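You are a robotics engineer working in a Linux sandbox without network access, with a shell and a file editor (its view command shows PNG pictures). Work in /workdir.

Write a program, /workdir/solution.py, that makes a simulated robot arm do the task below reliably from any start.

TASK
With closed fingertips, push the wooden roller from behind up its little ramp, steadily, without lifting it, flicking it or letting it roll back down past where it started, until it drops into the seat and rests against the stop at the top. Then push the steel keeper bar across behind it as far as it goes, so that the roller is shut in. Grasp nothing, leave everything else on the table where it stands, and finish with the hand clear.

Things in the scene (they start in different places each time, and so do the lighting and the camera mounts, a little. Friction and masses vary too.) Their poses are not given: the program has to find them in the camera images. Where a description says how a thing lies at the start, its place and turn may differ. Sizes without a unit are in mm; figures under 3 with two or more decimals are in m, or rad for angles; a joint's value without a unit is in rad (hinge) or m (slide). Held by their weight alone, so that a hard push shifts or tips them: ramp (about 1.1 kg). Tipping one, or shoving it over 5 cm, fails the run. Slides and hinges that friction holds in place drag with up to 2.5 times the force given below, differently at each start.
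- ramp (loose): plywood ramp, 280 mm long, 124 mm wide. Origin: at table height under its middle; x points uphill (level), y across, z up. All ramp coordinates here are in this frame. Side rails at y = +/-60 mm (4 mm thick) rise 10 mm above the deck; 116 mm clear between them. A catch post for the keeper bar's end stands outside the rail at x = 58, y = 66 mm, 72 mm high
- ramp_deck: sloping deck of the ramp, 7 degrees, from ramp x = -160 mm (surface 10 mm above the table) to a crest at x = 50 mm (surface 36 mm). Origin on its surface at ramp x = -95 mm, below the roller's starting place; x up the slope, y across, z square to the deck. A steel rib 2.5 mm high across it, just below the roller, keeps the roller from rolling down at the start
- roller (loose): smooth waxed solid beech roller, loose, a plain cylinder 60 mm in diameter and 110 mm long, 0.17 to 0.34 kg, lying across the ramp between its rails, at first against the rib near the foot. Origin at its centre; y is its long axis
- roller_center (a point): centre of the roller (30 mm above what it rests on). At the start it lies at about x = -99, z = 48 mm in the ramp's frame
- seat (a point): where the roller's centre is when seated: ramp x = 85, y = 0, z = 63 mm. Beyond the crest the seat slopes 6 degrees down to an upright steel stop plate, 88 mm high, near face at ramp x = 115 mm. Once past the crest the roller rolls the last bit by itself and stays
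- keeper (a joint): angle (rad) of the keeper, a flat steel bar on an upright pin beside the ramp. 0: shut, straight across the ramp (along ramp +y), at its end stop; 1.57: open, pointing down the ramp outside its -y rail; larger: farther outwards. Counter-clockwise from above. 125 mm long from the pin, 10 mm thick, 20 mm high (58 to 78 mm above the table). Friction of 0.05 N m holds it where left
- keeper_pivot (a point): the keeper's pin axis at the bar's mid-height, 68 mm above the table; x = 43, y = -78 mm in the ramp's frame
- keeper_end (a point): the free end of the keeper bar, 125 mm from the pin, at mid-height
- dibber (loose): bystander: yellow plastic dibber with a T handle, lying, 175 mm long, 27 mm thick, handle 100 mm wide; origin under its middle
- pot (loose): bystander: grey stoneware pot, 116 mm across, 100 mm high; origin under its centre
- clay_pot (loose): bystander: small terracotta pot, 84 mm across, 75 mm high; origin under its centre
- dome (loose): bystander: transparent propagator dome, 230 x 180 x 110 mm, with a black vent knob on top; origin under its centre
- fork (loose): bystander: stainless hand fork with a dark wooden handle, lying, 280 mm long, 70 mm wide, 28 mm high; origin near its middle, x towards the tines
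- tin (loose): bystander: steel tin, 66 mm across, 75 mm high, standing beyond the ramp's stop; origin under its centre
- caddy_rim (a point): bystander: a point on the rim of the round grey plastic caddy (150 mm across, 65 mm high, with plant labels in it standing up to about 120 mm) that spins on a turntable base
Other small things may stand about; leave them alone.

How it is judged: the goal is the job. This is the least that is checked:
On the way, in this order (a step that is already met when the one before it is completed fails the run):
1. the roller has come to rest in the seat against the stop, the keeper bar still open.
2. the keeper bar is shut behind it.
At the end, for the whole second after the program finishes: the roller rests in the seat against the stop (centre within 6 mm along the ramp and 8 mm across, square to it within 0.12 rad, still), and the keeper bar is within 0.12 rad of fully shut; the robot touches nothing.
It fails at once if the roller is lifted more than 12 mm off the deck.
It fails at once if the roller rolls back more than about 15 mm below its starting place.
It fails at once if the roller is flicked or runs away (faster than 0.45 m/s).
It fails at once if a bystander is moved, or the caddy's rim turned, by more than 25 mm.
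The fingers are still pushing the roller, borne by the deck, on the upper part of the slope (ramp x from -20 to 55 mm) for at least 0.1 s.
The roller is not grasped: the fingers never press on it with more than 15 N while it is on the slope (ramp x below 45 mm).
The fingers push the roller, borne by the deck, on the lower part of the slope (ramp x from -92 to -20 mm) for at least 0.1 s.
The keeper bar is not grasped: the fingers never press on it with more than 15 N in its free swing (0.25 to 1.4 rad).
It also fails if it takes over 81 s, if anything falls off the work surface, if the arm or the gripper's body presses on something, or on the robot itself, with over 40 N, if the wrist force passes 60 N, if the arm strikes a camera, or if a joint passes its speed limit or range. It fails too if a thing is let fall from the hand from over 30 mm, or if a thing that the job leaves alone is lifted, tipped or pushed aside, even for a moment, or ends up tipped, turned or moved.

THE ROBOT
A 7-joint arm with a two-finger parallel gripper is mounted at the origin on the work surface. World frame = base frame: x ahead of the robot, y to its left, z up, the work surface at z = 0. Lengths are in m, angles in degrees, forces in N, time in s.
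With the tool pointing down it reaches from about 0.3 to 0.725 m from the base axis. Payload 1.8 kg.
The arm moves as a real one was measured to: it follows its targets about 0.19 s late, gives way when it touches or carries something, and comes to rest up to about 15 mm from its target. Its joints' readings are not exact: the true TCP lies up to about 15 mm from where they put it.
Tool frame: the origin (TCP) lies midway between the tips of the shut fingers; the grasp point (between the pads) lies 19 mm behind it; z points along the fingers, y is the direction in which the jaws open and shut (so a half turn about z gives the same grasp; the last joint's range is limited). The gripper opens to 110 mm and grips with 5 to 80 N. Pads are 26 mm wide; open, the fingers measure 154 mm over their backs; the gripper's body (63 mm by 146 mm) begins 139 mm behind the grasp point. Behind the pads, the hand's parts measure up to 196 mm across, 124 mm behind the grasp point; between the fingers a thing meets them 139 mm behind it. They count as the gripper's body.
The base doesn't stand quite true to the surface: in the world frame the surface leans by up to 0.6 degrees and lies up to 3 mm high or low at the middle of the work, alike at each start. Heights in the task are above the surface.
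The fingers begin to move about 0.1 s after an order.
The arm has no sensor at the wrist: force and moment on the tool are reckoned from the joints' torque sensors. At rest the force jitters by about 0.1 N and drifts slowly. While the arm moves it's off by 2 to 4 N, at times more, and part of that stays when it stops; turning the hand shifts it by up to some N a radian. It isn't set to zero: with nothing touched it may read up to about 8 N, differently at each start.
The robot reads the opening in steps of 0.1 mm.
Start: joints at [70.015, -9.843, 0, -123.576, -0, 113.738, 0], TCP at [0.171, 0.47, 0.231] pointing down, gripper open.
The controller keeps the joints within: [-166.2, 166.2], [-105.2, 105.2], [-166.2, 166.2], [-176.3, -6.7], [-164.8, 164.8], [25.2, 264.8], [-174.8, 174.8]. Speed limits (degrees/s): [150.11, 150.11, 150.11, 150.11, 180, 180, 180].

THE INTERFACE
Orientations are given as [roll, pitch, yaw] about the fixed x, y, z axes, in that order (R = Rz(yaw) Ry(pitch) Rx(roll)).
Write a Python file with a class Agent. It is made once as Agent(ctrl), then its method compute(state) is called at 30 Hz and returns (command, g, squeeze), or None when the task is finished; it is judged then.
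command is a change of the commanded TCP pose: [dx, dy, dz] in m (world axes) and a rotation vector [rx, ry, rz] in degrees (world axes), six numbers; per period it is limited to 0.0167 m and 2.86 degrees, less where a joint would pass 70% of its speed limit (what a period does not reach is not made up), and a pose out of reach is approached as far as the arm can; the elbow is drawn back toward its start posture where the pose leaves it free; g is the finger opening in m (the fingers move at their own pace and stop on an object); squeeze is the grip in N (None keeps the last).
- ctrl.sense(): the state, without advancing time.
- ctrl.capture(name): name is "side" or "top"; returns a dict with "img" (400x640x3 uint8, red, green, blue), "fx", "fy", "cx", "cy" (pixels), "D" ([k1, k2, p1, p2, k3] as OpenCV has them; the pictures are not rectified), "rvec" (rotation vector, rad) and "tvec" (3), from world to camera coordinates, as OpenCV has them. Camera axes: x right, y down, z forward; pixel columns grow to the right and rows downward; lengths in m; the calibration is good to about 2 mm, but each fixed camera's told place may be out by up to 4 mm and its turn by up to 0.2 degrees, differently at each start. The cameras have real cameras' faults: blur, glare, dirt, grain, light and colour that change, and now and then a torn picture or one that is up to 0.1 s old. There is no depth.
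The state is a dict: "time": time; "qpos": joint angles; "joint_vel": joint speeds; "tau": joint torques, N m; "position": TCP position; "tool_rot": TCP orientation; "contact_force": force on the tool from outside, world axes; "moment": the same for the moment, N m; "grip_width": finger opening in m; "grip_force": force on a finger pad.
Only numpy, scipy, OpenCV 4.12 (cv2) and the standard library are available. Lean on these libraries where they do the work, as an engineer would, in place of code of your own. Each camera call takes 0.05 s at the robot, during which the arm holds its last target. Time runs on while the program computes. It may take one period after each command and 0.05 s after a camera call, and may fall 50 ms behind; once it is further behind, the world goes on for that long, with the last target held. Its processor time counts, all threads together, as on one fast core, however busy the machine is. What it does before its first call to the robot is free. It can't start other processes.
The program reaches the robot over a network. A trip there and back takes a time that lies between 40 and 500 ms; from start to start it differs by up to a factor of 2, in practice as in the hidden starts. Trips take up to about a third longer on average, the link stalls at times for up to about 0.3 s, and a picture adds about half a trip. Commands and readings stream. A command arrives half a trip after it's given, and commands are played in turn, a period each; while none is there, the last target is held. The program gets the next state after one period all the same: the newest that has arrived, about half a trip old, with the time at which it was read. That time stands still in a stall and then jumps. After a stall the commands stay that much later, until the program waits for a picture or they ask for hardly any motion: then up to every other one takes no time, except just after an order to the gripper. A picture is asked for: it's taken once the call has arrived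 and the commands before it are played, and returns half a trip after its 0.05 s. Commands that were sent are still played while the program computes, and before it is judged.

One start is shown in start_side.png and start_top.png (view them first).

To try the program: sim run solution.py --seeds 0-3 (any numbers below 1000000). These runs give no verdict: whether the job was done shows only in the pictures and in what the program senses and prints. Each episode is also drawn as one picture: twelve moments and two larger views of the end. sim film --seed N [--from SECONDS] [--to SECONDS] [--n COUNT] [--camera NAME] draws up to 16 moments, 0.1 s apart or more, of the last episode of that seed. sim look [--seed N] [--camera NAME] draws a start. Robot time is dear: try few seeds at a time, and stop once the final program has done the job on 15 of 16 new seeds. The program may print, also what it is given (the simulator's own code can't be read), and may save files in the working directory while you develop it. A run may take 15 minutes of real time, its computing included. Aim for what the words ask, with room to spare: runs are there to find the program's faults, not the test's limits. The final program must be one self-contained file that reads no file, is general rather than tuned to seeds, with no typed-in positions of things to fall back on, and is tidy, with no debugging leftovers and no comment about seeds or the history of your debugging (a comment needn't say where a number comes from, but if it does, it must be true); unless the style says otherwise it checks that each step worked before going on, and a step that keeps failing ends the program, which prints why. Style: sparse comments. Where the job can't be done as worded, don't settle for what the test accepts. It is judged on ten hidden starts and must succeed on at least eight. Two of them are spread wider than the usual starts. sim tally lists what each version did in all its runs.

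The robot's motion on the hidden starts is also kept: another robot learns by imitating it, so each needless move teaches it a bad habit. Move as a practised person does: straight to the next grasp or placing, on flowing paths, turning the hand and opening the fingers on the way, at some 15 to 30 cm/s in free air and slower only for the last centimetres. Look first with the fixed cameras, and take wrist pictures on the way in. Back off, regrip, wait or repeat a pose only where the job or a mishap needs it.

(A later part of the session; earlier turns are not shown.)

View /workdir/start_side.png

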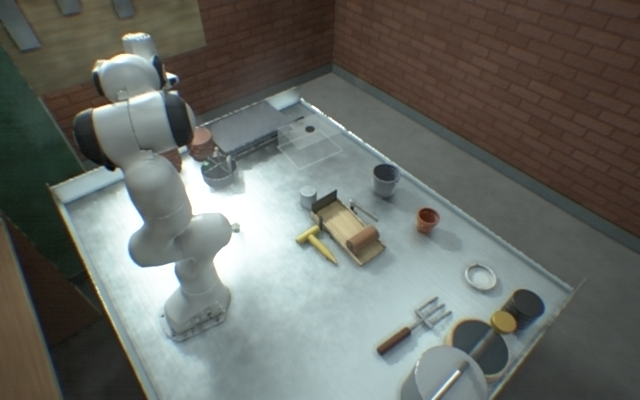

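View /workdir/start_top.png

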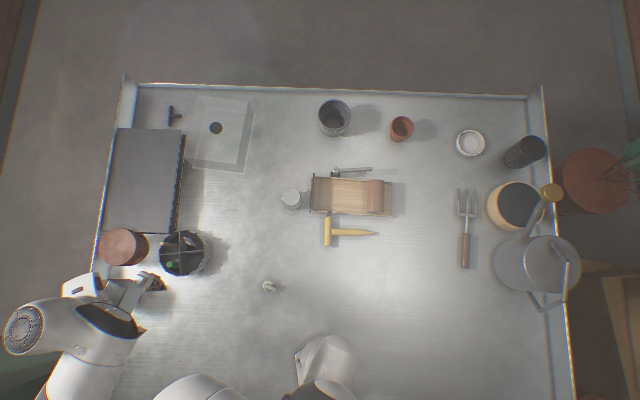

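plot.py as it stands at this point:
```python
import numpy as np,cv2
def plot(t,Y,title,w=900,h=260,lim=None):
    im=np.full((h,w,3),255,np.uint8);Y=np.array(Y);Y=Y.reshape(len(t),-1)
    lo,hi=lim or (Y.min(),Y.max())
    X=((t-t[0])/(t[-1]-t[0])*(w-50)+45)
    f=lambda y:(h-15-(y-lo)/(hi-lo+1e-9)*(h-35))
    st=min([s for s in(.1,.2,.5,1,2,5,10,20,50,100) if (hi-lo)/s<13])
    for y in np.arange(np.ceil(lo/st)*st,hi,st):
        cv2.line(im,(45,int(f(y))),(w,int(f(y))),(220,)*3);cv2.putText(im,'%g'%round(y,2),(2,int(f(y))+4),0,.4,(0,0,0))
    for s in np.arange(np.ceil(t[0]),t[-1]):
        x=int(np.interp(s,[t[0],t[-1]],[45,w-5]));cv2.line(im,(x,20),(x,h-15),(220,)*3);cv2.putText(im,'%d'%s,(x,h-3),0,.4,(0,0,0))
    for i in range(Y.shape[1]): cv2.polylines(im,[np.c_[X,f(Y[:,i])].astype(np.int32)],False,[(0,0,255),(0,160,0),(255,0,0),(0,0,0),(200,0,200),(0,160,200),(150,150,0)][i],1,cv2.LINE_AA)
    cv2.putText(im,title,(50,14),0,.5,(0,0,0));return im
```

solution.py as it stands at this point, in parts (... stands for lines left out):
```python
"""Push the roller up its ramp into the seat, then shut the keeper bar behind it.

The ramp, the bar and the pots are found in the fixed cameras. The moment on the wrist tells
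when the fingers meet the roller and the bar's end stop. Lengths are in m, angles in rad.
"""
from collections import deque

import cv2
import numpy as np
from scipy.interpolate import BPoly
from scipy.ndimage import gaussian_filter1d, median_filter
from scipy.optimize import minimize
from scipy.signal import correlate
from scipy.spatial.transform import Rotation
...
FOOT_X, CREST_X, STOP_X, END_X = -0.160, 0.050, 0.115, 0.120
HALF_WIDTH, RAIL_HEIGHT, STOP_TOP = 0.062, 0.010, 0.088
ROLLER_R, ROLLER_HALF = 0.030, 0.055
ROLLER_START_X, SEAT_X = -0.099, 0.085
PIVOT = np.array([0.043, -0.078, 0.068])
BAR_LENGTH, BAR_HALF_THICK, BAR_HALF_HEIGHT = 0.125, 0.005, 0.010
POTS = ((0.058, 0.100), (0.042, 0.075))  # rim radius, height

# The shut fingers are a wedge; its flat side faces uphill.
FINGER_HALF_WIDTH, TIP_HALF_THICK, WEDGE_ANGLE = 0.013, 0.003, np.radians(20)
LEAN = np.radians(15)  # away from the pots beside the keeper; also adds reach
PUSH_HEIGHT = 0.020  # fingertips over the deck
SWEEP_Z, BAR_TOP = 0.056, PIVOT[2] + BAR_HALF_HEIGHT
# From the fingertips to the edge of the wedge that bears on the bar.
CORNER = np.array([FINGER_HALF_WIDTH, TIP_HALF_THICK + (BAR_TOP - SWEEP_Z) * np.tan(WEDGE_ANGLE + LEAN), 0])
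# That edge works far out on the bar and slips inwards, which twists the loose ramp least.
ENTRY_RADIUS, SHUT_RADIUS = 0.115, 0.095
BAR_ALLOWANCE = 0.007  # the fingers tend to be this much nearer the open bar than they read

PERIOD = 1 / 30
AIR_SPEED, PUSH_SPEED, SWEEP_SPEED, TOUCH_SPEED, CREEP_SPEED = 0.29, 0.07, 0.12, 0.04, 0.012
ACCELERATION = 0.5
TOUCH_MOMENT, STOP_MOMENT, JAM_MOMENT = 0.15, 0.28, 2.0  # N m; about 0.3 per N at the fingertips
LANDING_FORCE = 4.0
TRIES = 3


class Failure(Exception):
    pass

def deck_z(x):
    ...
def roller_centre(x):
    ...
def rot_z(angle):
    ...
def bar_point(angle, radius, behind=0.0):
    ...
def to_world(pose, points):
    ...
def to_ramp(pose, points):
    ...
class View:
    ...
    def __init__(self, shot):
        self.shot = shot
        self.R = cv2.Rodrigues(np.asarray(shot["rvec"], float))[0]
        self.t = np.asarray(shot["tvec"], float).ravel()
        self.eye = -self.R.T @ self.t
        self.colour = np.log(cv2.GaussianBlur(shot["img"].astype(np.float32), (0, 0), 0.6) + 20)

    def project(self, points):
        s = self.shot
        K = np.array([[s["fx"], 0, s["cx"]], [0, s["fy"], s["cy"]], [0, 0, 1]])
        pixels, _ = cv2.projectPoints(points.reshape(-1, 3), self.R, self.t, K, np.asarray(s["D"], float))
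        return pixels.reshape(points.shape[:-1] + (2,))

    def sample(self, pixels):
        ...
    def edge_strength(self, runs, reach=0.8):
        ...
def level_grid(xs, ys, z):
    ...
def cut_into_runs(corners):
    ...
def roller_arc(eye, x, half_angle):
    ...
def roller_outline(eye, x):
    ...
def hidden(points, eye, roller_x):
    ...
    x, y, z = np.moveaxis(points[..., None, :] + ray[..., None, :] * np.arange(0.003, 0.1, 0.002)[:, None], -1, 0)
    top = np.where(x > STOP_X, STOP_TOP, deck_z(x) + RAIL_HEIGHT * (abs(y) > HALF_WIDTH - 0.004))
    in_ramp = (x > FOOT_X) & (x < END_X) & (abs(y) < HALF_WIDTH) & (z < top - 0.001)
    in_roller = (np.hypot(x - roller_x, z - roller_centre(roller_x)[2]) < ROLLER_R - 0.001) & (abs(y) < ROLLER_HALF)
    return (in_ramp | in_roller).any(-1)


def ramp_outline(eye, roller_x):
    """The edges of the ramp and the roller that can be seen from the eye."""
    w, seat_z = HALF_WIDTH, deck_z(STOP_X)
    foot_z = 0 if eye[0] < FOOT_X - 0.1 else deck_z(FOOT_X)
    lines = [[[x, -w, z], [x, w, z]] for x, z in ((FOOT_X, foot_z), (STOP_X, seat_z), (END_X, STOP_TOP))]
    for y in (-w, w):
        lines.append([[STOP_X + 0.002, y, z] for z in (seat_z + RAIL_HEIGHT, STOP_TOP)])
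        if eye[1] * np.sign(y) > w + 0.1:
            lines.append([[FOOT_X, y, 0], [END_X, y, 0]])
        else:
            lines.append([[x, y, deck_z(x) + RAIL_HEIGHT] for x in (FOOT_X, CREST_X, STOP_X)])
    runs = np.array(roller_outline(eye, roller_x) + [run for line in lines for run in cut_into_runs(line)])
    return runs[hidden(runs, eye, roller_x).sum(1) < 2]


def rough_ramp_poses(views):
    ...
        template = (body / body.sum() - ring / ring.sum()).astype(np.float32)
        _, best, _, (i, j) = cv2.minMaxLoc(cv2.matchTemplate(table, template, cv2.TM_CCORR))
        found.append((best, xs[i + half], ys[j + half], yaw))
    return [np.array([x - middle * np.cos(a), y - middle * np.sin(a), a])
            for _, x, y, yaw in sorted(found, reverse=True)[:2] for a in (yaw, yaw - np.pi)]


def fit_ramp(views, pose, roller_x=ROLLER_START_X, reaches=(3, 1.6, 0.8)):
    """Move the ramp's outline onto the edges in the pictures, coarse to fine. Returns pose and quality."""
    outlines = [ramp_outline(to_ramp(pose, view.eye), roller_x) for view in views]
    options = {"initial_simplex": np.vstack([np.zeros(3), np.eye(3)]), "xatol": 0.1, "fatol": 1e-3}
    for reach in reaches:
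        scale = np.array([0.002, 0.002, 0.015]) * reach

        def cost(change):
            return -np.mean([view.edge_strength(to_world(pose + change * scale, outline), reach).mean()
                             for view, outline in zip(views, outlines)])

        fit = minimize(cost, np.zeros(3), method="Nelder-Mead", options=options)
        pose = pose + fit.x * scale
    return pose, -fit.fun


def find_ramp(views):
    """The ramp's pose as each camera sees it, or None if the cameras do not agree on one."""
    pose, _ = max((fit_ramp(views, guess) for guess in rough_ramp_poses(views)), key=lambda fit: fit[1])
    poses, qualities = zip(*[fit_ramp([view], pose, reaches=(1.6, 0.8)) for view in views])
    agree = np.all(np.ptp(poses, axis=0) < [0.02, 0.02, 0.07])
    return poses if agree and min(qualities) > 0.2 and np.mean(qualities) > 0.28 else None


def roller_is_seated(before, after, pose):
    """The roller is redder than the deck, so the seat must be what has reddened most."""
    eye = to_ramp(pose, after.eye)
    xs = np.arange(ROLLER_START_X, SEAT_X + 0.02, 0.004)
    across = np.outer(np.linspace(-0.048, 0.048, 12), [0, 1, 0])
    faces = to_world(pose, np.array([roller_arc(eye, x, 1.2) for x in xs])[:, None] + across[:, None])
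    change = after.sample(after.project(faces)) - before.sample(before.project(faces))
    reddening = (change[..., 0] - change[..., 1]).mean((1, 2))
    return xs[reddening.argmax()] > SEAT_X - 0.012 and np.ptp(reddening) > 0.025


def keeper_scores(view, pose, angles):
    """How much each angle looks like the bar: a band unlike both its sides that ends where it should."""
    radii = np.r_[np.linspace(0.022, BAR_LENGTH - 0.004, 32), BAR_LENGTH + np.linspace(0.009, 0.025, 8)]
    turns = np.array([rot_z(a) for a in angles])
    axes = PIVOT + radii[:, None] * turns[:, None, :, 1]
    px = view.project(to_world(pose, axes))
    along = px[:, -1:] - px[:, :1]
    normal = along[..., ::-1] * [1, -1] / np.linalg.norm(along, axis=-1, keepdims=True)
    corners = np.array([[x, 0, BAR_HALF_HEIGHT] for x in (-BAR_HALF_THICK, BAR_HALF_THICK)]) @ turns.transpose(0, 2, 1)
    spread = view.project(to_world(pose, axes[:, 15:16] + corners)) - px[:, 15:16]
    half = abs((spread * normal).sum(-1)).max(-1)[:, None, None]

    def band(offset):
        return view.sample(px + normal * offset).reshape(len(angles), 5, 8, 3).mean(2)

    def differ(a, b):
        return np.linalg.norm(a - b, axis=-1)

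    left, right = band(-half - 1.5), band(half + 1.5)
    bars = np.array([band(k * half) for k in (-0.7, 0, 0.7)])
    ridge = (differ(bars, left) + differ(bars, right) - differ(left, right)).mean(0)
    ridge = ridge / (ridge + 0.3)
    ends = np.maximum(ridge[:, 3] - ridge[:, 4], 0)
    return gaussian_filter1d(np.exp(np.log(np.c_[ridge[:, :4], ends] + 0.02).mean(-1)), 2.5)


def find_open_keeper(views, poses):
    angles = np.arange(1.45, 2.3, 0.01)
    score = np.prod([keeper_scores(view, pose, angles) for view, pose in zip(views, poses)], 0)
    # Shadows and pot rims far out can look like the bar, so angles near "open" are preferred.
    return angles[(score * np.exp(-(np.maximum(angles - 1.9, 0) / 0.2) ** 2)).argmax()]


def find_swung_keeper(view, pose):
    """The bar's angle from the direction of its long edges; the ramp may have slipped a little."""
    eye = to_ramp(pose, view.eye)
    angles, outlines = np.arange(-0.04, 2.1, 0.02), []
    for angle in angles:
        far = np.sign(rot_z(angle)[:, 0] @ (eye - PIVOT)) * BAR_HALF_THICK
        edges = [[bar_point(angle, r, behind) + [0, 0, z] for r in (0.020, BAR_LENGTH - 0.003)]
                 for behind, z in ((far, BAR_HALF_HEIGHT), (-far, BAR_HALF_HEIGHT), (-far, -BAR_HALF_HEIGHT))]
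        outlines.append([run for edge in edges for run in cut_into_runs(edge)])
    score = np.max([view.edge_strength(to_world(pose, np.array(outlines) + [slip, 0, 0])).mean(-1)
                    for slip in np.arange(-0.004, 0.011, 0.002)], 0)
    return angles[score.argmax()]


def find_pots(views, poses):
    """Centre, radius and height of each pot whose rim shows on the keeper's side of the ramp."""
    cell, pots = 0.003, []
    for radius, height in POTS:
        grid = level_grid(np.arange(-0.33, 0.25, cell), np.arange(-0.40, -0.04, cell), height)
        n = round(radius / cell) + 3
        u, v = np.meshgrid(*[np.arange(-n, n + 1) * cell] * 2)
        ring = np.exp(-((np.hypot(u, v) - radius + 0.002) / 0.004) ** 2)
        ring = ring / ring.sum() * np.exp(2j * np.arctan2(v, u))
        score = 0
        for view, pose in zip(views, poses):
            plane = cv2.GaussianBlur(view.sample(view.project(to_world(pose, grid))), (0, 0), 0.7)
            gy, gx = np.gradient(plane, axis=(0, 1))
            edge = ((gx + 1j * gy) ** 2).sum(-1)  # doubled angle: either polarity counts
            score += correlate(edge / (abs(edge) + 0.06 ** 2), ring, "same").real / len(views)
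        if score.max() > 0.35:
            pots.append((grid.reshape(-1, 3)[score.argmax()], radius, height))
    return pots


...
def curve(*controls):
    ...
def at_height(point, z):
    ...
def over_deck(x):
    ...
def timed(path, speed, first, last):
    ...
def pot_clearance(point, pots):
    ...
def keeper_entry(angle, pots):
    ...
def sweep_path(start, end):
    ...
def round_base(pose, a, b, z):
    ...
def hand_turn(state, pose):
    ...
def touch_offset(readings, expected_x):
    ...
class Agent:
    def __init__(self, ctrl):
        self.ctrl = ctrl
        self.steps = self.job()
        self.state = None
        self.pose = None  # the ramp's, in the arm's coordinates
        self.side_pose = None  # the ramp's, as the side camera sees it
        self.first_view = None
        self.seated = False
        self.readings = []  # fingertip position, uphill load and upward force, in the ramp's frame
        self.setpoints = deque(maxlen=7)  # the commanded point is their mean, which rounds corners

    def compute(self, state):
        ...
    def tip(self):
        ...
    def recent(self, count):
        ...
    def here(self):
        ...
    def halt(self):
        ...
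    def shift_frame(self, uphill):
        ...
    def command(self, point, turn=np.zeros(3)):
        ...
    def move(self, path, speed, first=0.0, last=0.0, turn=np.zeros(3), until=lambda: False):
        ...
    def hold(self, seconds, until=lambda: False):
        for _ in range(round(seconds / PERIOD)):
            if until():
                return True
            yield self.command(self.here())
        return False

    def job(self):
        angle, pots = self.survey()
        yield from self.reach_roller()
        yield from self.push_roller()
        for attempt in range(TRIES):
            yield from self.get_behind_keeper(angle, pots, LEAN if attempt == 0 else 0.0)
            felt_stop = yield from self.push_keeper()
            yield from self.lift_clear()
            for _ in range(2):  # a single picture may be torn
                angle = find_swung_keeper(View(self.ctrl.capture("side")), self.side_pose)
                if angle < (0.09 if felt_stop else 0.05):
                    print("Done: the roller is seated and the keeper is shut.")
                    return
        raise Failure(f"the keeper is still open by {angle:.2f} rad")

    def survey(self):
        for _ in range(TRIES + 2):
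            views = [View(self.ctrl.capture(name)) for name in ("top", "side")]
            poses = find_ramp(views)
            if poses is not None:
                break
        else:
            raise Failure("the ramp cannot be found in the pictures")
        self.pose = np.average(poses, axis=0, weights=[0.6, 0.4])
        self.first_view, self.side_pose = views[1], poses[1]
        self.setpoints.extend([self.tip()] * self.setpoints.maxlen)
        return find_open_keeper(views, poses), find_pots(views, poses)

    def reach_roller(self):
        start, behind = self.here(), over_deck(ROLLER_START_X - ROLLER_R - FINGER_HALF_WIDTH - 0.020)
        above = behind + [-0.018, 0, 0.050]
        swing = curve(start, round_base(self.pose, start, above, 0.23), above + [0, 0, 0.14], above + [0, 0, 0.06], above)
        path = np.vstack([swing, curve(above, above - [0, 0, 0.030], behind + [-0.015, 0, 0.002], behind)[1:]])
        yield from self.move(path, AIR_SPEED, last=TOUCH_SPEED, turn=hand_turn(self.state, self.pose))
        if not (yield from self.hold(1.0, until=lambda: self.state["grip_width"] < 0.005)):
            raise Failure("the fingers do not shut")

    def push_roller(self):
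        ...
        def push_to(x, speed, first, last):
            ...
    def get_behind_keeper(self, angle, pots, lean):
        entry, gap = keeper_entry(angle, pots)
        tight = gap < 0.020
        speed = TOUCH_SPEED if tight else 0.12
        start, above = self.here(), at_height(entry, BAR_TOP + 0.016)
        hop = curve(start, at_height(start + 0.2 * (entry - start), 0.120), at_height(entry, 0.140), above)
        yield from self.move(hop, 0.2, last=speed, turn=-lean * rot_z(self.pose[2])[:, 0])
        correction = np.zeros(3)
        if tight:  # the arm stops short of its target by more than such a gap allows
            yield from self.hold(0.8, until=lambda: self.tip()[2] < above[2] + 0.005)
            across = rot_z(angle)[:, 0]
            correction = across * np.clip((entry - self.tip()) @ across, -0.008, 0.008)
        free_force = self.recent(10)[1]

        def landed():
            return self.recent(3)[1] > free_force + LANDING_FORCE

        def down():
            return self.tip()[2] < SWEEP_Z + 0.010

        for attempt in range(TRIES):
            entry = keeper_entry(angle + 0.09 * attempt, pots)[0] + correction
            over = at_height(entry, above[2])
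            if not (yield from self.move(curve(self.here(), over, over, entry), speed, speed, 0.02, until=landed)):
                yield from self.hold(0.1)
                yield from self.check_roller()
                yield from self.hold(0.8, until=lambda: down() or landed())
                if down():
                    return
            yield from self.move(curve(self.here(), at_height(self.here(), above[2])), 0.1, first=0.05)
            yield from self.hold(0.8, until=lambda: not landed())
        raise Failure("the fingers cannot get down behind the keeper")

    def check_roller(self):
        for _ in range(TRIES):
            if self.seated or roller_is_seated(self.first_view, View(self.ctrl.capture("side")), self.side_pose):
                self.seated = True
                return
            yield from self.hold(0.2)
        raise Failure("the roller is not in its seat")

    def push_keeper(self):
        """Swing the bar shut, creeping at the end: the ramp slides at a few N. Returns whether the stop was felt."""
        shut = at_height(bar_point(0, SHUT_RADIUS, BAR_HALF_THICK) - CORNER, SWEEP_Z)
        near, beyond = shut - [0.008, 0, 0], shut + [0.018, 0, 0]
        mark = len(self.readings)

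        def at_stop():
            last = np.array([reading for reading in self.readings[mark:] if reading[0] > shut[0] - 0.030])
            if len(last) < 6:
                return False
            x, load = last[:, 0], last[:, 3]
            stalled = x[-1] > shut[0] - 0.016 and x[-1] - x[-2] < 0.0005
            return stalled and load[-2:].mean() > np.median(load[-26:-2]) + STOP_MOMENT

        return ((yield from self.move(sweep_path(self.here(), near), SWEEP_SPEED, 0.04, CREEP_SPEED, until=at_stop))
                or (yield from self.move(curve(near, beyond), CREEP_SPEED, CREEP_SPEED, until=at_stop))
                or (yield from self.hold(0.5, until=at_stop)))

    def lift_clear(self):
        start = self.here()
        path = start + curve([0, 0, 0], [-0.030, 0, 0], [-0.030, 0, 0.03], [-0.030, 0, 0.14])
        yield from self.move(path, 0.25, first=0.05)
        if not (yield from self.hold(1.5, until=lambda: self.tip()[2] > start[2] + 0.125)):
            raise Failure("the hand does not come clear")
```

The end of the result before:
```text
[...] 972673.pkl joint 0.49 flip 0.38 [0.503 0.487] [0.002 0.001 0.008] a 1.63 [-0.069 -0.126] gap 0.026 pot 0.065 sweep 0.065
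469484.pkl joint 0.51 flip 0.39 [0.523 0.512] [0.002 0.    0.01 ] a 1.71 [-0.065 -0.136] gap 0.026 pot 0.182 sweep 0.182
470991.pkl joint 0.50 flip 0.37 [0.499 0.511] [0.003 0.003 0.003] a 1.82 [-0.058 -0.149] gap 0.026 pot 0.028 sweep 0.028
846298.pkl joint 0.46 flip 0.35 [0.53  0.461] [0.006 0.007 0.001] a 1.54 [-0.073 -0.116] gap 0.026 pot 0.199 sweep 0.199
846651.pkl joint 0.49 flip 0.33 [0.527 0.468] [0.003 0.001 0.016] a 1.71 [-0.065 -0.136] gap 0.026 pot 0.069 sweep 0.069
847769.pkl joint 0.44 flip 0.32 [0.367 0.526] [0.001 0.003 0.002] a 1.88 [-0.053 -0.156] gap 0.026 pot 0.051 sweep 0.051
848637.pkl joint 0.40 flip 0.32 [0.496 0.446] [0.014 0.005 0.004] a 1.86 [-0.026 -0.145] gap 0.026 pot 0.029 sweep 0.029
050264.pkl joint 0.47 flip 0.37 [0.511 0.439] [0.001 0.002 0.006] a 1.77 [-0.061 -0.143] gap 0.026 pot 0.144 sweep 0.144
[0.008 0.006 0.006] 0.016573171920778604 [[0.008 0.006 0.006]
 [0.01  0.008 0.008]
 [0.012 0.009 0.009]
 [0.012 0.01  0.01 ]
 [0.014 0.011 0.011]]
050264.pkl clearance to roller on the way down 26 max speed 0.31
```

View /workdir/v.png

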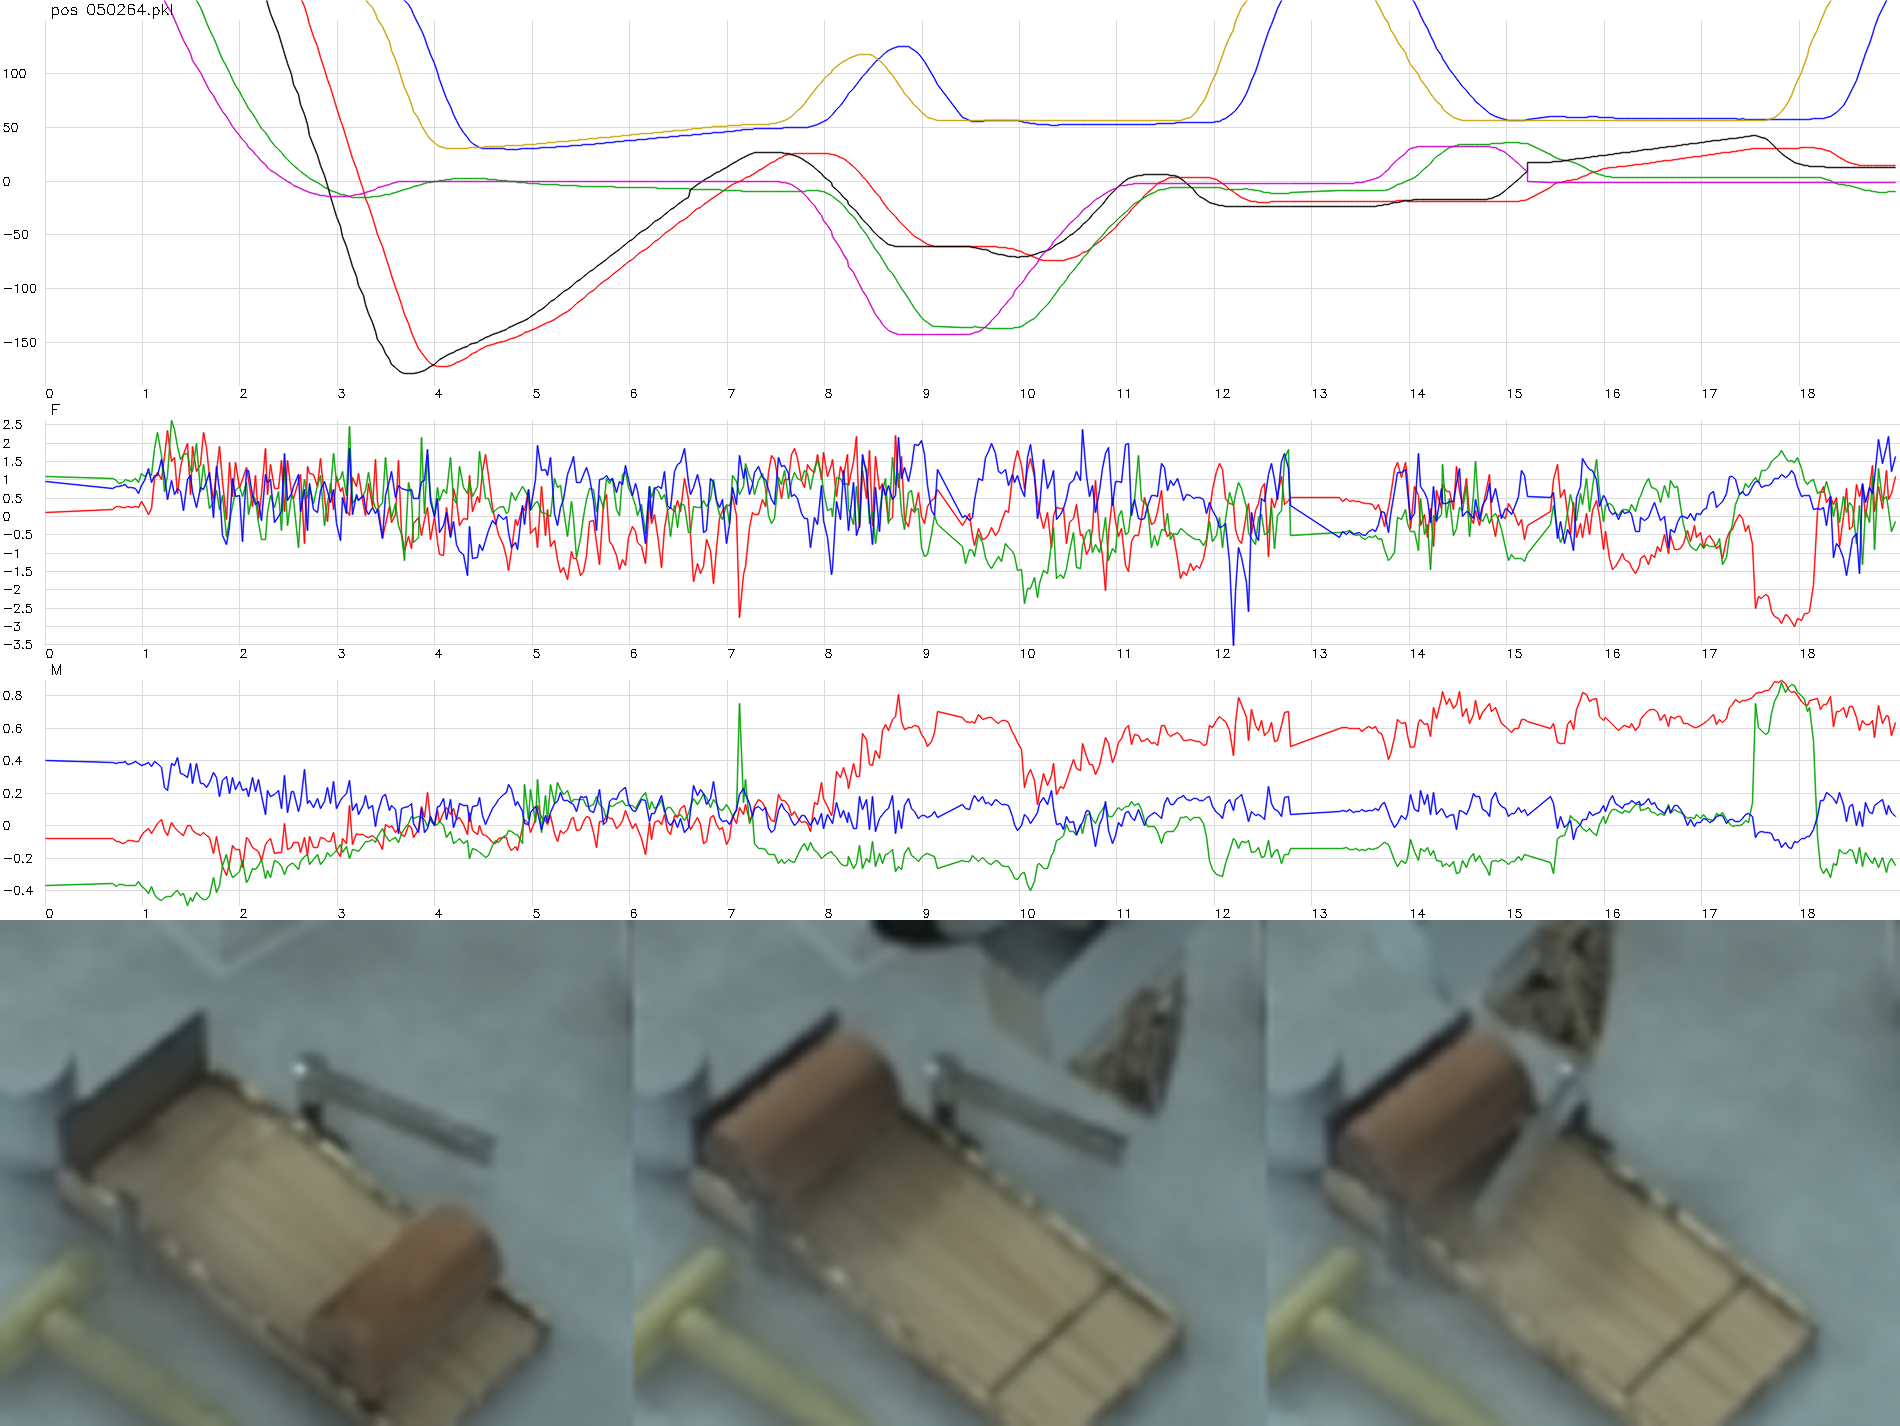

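```bash
cd /workdir; cat > t14.py <<'E'
import pickle,glob,sys
from solution import *
from plot import plot
A=np.arange(-.1,2.1,.02)
def scores(view,pose):
    eye=to_ramp(pose,view.eye);O=[];B=[]
    for angle in A:
        far = np.sign(rot_z(angle)[:, 0] @ (eye - PIVOT)) * BAR_HALF_THICK
        edges = [[bar_point(angle, r, behind) + [0, 0, z] for r in (0.020, BAR_LENGTH - 0.003)]
                 for behind, z in ((far, BAR_HALF_HEIGHT), (-far, BAR_HALF_HEIGHT), (-far, -BAR_HALF_HEIGHT))]
        O.append([run for edge in edges for run in cut_into_runs(edge)])
    O=np.array(O)
    e=np.max([view.edge_strength(to_world(pose,O+[s,0,0])).mean(-1) for s in (-.002,0,.002,.004)],0)
    # warmth valley
    radii=np.linspace(.06,.118,16);ax=np.array([[bar_point(a,r) for r in radii] for a in A])
    px=view.project(to_world(pose,ax));al=px[:,-1:]-px[:,:1];n=al[...,::-1]*[1,-1]/np.linalg.norm(al,axis=-1,keepdims=True)
    def warm(o):
        c=view.sample(px+n*o);return (c[...,0]-c[...,2]).mean(1)
    mid=np.mean([warm(o) for o in(-1.2,0,1.2)],0)
    w=(warm(-5)+warm(5))/2-mid
    return e,w,keeper_scores(view,pose,A)
T=[]
for f in sorted(glob.glob('data/r_*')):
    d=pickle.load(open(f,'rb'));S=[View(c) for n,c,st in d['caps'] if n=='side']
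    for v,tag in [(S[-2],'shut')]+([(S[2],'.28'),(S[3],'.28')] if len(S)>5 else []):
        e,w,k=scores(v,d['side'])
        print(f[-10:],tag,'edge %.2f warm %.2f (%.2f) ridge %.2f  both %.2f'%(A[e.argmax()],A[w.argmax()],w.max(),A[k.argmax()],A[(e*np.maximum(w,0)).argmax()]))
        T.append(plot(A*10,np.c_[e,w,k],f[-10:]+tag,380,250))
T+=[T[0]*0]*(-len(T)%5)
cv2.imwrite('v.png',np.vstack([np.hstack(T[i:i+5]) for i in range(0,len(T),5)]))
E
python3 t14.py
```

```text
469484.pkl shut edge -0.04 warm -0.10 (0.19) ridge -0.10  both -0.10
470991.pkl shut edge -0.02 warm -0.10 (0.21) ridge -0.10  both -0.10
583674.pkl shut edge 0.02 warm -0.10 (0.21) ridge -0.10  both -0.10
601894.pkl shut edge 2.00 warm 1.32 (0.09) ridge 1.16  both 1.30
686844.pkl shut edge -0.10 warm -0.10 (0.19) ridge -0.10  both -0.10
691738.pkl shut edge 0.04 warm 1.30 (0.07) ridge -0.10  both 1.28
712834.pkl shut edge -0.08 warm -0.10 (0.13) ridge -0.10  both -0.08
821669.pkl shut edge -0.10 warm 1.30 (0.07) ridge -0.10  both 1.28
846298.pkl shut edge -0.10 warm -0.10 (0.12) ridge -0.10  both -0.10
846651.pkl shut edge -0.10 warm -0.10 (0.08) ridge -0.10  both -0.10
847769.pkl shut edge 0.02 warm -0.06 (0.23) ridge -0.10  both -0.08
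848637.pkl shut edge 0.00 warm -0.10 (0.15) ridge -0.06  both -0.10
967058.pkl shut edge 0.00 warm -0.10 (0.15) ridge -0.06  both -0.10
988124.pkl shut edge 0.00 warm -0.10 (0.14) ridge -0.10  both -0.10
050264.pkl shut edge -0.04 warm -0.06 (0.15) ridge 0.00  both -0.06
050264.pkl .28 edge 1.16 warm 0.20 (0.13) ridge 0.06  both 0.20
050264.pkl .28 edge 0.08 warm 0.20 (0.13) ridge 0.06  both 0.20
```

```bash
cd /workdir; cat > t15.py <<'E'
import pickle,glob,sys
from solution import *
T=[]
for f in sorted(glob.glob('data/r_*'))[2:]:
    d=pickle.load(open(f,'rb'));S=[View(c) for n,c,st in d['caps'] if n=='side']
    if '601894' in f: continue
    for v,a in [(S[-1],0)]+([(S[3],.28),(S[0],1.77),(S[1],1.77)] if len(S)>5 else []):
        k=9;o=v.project(to_world(d['side'],[.03,-.04,.068])).astype(int)-[26,21]
        im=cv2.resize(v.shot['img'][o[1]:o[1]+42,o[0]:o[0]+52,::-1],None,fx=k,fy=k,interpolation=cv2.INTER_CUBIC)
        im=cv2.normalize(im,None,0,255,cv2.NORM_MINMAX)
        for be,z in((-.005,.01),(.005,.01),(.005,-.01),(-.005,-.01)):
            for p in v.project(to_world(d['side'],[bar_point(a,r,be)+[0,0,z] for r in np.linspace(0,.125,6)])): cv2.circle(im,tuple(((p-o+.5)*k).astype(int)),2,(0,0,255) if z>0 else (0,255,0),-1)
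        T.append(im)
T+=[T[0]*0]*(-len(T)%4)
cv2.imwrite('v.png',np.vstack([np.hstack(T[i:i+4]) for i in range(0,len(T),4)]))
E
python3 t15.py
```

View /workdir/v.png

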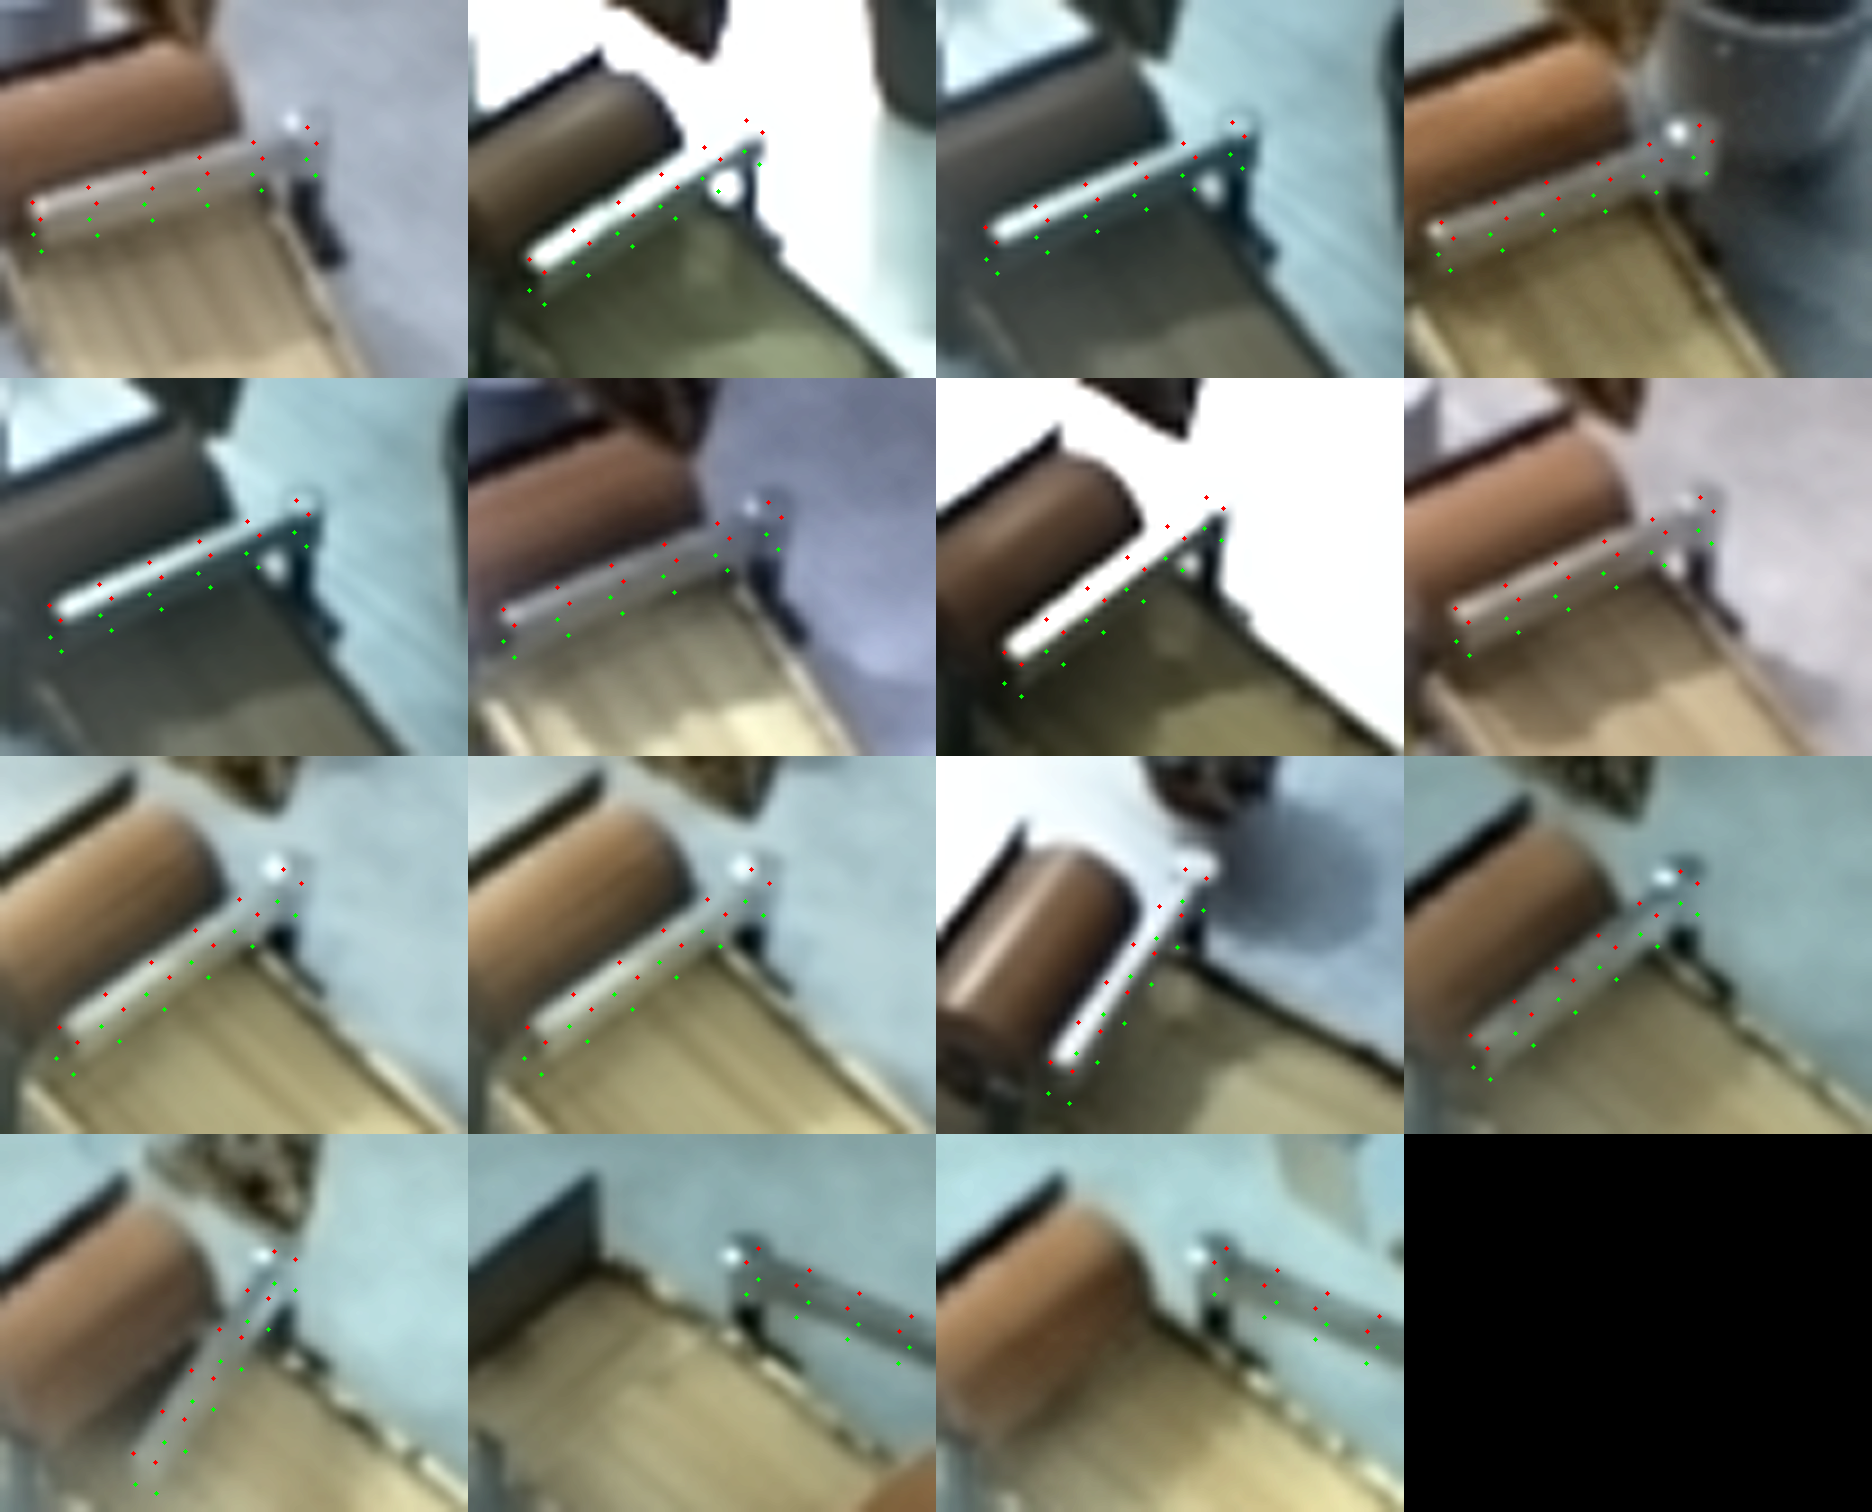

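```bash
cd /workdir; cat > t14.py <<'E'
import pickle,glob,sys
from solution import *
A=np.arange(-.1,1.6,.01)
for f in sorted(glob.glob('data/r_*')):
    d=pickle.load(open(f,'rb'));S=[View(c) for n,c,st in d['caps'] if n=='side']
    for v,tag in [(S[-2],'shut' if '601894' not in f else 'open')]+([(S[2],'.28'),(S[3],'.28')] if len(S)>5 else []):
        pts=np.array([[[bar_point(a,r)+[0,0,z] for r in np.linspace(.05,.12,16)] for z in(-.006,0,.006,.010)] for a in A]);w=to_world(d['side'],pts)
        ch=S[1].sample(S[1].project(w))-v.sample(v.project(w))
        s=np.median((ch[...,0]-ch[...,2]).mean(1),1);s=gaussian_filter1d(s,2);s-=np.median(s)
        print(f[-10:],tag,'%.2f  %.3f  other %.3f'%(A[s.argmax()],s.max(),s[abs(A-A[s.argmax()])>.25].max()))
E
python3 t14.py
```

```text
469484.pkl shut -0.10  0.352  other 0.044
470991.pkl shut -0.10  0.253  other 0.015
583674.pkl shut -0.10  0.364  other 0.069
601894.pkl open 1.18  0.001  other 0.001
686844.pkl shut -0.10  0.245  other 0.055
691738.pkl shut 1.04  0.033  other 0.016
712834.pkl shut -0.10  0.155  other 0.065
821669.pkl shut 1.03  0.029  other 0.013
846298.pkl shut -0.10  0.148  other 0.082
846651.pkl shut -0.10  0.075  other 0.019
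847769.pkl shut -0.08  0.293  other 0.087
848637.pkl shut -0.10  0.165  other 0.014
967058.pkl shut -0.10  0.165  other 0.016
988124.pkl shut -0.10  0.123  other 0.024
050264.pkl shut -0.10  0.169  other 0.034
050264.pkl .28 0.20  0.146  other 0.049
050264.pkl .28 0.20  0.143  other 0.044
```

```bash
cd /workdir; cat > t14.py <<'E'
import pickle,glob,sys,copy
from solution import *
A=np.arange(-.14,1.3,.02)
for f in sorted(glob.glob('data/r_*')):
    d=pickle.load(open(f,'rb'));S=[View(c) for n,c,st in d['caps'] if n=='side'];pose=d['side'];eye=to_ramp(pose,S[0].eye);O=[]
    for angle in A:
        far = np.sign(rot_z(angle)[:, 0] @ (eye - PIVOT)) * BAR_HALF_THICK
        edges = [[bar_point(angle, r, behind) + [0, 0, z] for r in (0.035, BAR_LENGTH - 0.003)]
                 for behind, z in ((far, BAR_HALF_HEIGHT), (-far, BAR_HALF_HEIGHT), (-far, -BAR_HALF_HEIGHT))]
        O.append([run for edge in edges for run in cut_into_runs(edge)])
    O=np.array(O)
    for v,tag in [(S[-2],'shut' if '601894' not in f else 'open')]+([(S[2],'.28'),(S[3],'.28')] if len(S)>5 else []):
        v=copy.copy(v);v.colour=v.colour-S[1].colour;o=''
        for sl in((0,),(0,.002,.004),(-.002,0,.002,.004,.006,.008)):
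            s=np.max([v.edge_strength(to_world(pose,O+[x,0,0])).mean(-1) for x in sl],0)
            o+=' | %.2f  %.2f other %.2f'%(A[s.argmax()],s.max(),s[abs(A-A[s.argmax()])>.15].max())
        print(f[-10:],tag,o)
E
python3 t14.py
```

```text
469484.pkl shut  | -0.14  0.60 other 0.47 | -0.14  0.61 other 0.47 | -0.08  0.64 other 0.48
470991.pkl shut  | -0.08  0.52 other 0.39 | -0.02  0.55 other 0.38 | 0.02  0.56 other 0.51
583674.pkl shut  | -0.02  0.61 other 0.47 | -0.08  0.63 other 0.51 | -0.04  0.65 other 0.52
601894.pkl open  | 0.80  0.06 other 0.05 | 0.80  0.06 other 0.05 | 0.80  0.06 other 0.06
686844.pkl shut  | -0.12  0.71 other 0.56 | -0.10  0.71 other 0.59 | -0.04  0.73 other 0.61
691738.pkl shut  | -0.02  0.59 other 0.44 | -0.08  0.61 other 0.51 | -0.02  0.63 other 0.53
712834.pkl shut  | 0.00  0.45 other 0.31 | -0.04  0.45 other 0.37 | -0.04  0.45 other 0.41
821669.pkl shut  | -0.02  0.59 other 0.44 | -0.08  0.61 other 0.50 | -0.02  0.63 other 0.52
846298.pkl shut  | -0.12  0.48 other 0.39 | -0.10  0.48 other 0.46 | -0.10  0.48 other 0.47
846651.pkl shut  | -0.12  0.61 other 0.46 | 0.00  0.62 other 0.43 | -0.04  0.63 other 0.49
847769.pkl shut  | -0.02  0.60 other 0.44 | 0.02  0.60 other 0.57 | 0.02  0.60 other 0.57
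848637.pkl shut  | -0.04  0.52 other 0.31 | 0.02  0.53 other 0.47 | 0.02  0.53 other 0.48
967058.pkl shut  | -0.04  0.52 other 0.31 | 0.02  0.53 other 0.46 | 0.02  0.53 other 0.47
988124.pkl shut  | -0.04  0.62 other 0.37 | 0.02  0.63 other 0.48 | 0.04  0.64 other 0.54
050264.pkl shut  | -0.04  0.50 other 0.33 | 0.00  0.50 other 0.33 | 0.00  0.50 other 0.40
050264.pkl .28  | 0.14  0.39 other 0.35 | 0.30  0.40 other 0.39 | 0.32  0.40 other 0.39
050264.pkl .28  | 0.14  0.39 other 0.35 | 0.30  0.40 other 0.39 | 0.32  0.40 other 0.39
```

```bash
cd /workdir; python3 - <<'E'
s=open('solution.py').read()
def rep(a,b):
    global s
    assert s.count(a)==1,a
    s=s.replace(a,b)
def span(a,b,new):
    global s
    i=s.index(a); j=s.index(b) if b else len(s)
    s=s[:i]+new+s[j:]
rep("from collections import deque\n","from collections import deque\nfrom copy import copy\n")
rep("    def project(self",'''    def since(self, earlier):
        """The same view, showing only what has changed."""
        change = copy(self)
        change.colour = self.colour - earlier.colour
        return change

    def project(self''')
span("def roller_is_seated","def keeper_scores",'''def roller_is_seated(change, pose):
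    """The roller is redder than the deck, so the seat must be what has reddened most."""
    eye = to_ramp(pose, change.eye)
    xs = np.arange(ROLLER_START_X, SEAT_X + 0.02, 0.004)
    across = np.outer(np.linspace(-0.048, 0.048, 12), [0, 1, 0])
    faces = np.array([roller_arc(eye, x, 1.2) for x in xs])[:, None] + across[:, None]
    colour = change.sample(change.project(to_world(pose, faces)))
    reddening = (colour[..., 0] - colour[..., 1]).mean((1, 2))
    return xs[reddening.argmax()] > SEAT_X - 0.012 and np.ptp(reddening) > 0.025


''')
span("def find_swung_keeper","def find_pots",'''def find_swung_keeper(change, pose, open_angle):
    """The bar's angle from the edges that have appeared over the ramp; open_angle if none have."""
    eye = to_ramp(pose, change.eye)
    angles, outlines = np.arange(-0.1, 1.3, 0.02), []
    for angle in angles:
        far = np.sign(rot_z(angle)[:, 0] @ (eye - PIVOT)) * BAR_HALF_THICK
        edges = [[bar_point(angle, r, behind) + [0, 0, z] for r in (0.035, BAR_LENGTH - 0.003)]
                 for behind, z in ((far, BAR_HALF_HEIGHT), (-far, BAR_HALF_HEIGHT), (-far, -BAR_HALF_HEIGHT))]
        outlines.append([run for edge in edges for run in cut_into_runs(edge)])
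    score = np.max([change.edge_strength(to_world(pose, np.array(outlines) + [slip, 0, 0])).mean(-1)
                    for slip in (0, 0.002, 0.004)], 0)
    return angles[score.argmax()] if score.max() > 0.18 else open_angle


''')
rep("[0.02, 0.02, 0.07]","[0.028, 0.028, 0.07]")
rep("        self.first_view = None\n        self.seated = False\n","        self.first_view = None\n        self.seated_view = None\n")
span("    def job(self)","    def survey",'''    def job(self):
        open_angle, pots = self.survey()
        yield from self.reach_roller()
        yield from self.push_roller()
        angle = open_angle
        for attempt in range(TRIES):
            yield from self.get_behind_keeper(angle, pots, LEAN if attempt == 0 else 0.0)
            felt_stop = yield from self.push_keeper()
            yield from self.lift_clear()
            for _ in range(2):  # a single picture may be torn
                angle = find_swung_keeper(self.look().since(self.seated_view), self.side_pose, open_angle)
                if angle < (0.09 if felt_stop else 0.01):
                    print("Done: the roller is seated and the keeper is shut.")
                    return
        raise Failure(f"the keeper is still open by {angle:.2f} rad")

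    def look(self, camera="side"):
        return View(self.ctrl.capture(camera))

''')
rep('[View(self.ctrl.capture(name)) for name in ("top", "side")]','[self.look("top"), self.look("side")]')
span("    def check_roller","    def push_keeper",'''    def check_roller(self):
        for _ in range(TRIES):
            view = self.look()
            if roller_is_seated(view.since(self.first_view), self.side_pose):
                self.seated_view = view
                return
            yield from self.hold(0.2)
        raise Failure("the roller is not in its seat")

''')
rep("                yield from self.check_roller()\n","                if self.seated_view is None:\n                    yield from self.check_roller()\n")
rep("def ramp_outline(eye, roller_x):","def ramp_outline(eye):")
rep("roller_outline(eye, roller_x) +","roller_outline(eye, ROLLER_START_X) +")
rep("hidden(runs, eye, roller_x).sum","hidden(runs, eye, ROLLER_START_X).sum")
rep("roller_x=ROLLER_START_X, reaches","reaches")
rep("ramp_outline(to_ramp(pose, view.eye), roller_x)","ramp_outline(to_ramp(pose, view.eye))")
rep("AIR_SPEED, PUSH_SPEED, SWEEP_SPEED, TOUCH_SPEED, CREEP_SPEED = 0.29, 0.07, 0.12, 0.04, 0.012\n","AIR_SPEED, HOP_SPEED, DESCENT_SPEED = 0.29, 0.22, 0.12\nPUSH_SPEED, SWEEP_SPEED, TOUCH_SPEED, CREEP_SPEED = 0.07, 0.12, 0.04, 0.012\n")
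rep("if tight else 0.12","if tight else DESCENT_SPEED")
rep("self.move(hop, 0.2,","self.move(hop, HOP_SPEED,")
rep("self.move(path, 0.25, first=0.05)","self.move(path, HOP_SPEED, first=TOUCH_SPEED)")
rep("above[2])), 0.1, first=0.05)","above[2])), DESCENT_SPEED, TOUCH_SPEED)")
rep("SWEEP_SPEED, 0.04, CREEP_SPEED","SWEEP_SPEED, TOUCH_SPEED, CREEP_SPEED")
rep("LANDING_FORCE = 4.0","LANDING_FORCE = 4.0  # N")
rep("# away from the pots beside the keeper; also adds reach","# at the keeper the hand leans away from the pots, which also adds reach")
rep('''        start, behind = self.here(), over_deck(ROLLER_START_X - ROLLER_R - FINGER_HALF_WIDTH - 0.020)
''','''        start, behind = self.here(), over_deck(ROLLER_START_X - ROLLER_R - FINGER_HALF_WIDTH - 0.020)
''')
open('solution.py','w').write(s)
E
awk 'length>125{print FILENAME": "FNR" "length}' solution.py; python3 - <<'E'
import pickle,glob
from solution import *
for f in sorted(glob.glob('data/r_*')):
    d=pickle.load(open(f,'rb'));S=[View(c) for n,c,st in d['caps'] if n=='side']
    print(roller_is_seated(S[1].since(S[0]),d['side']),round(find_swung_keeper(S[-2].since(S[1]),d['side'],1.8),2),end='; ')
for f in sorted(glob.glob('data/g_*'))[:2]:
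    C=pickle.load(open(f,'rb'))['caps'];V=[View(c) for n,c in C];print('unmoved:',roller_is_seated(V[5].since(V[1]),find_ramp(V[:2])[1]))
E
sim run solution.py --seeds 100-103
```

```text
True -0.1; True -0.02; True -0.08; True 1.8; True -0.1; True -0.08; True -0.04; True -0.08; True -0.1; True 0.0; True 0.02; True 0.02; True 0.02; True 0.02; True 0.0; unmoved: False
unmoved: False
seed 100: ran (15.6 s, 0.29 s of it while the program computed)
  peaks (forces smoothed over 0.04 s; joint_speed as a share of its limit): {'wrist_N': 2.81, 'joint_speed': 0.27}
  printed:
    Done: the roller is seated and the keeper is shut.
seed 101: ran (20.61 s, 0.33 s of it while the program computed)
  peaks (forces smoothed over 0.04 s; joint_speed as a share of its limit): {'wrist_N': 2.21, 'joint_speed': 0.27}
  printed:
    Done: the roller is seated and the keeper is shut.
seed 102: ran (16.45 s, 0.37 s of it while the program computed)
  peaks (forces smoothed over 0.04 s; joint_speed as a share of its limit): {'wrist_N': 3.31, 'joint_speed': 0.22}
  printed:
    Done: the roller is seated and the keeper is shut.
seed 103: ran (15.83 s, 0.29 s of it while the program computed)
  peaks (forces smoothed over 0.04 s; joint_speed as a share of its limit): {'wrist_N': 2.68, 'joint_speed': 0.26}
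  printed:
    Done: the roller is seated and the keeper is shut.
seed 100 drawn, picture: /workdir/pics/film_32_100.png
seed 101 drawn, picture: /workdir/pics/film_32_101.png
seed 102 drawn, picture: /workdir/pics/film_32_102.png
seed 103 drawn, picture: /workdir/pics/film_32_103.png
4 run
```

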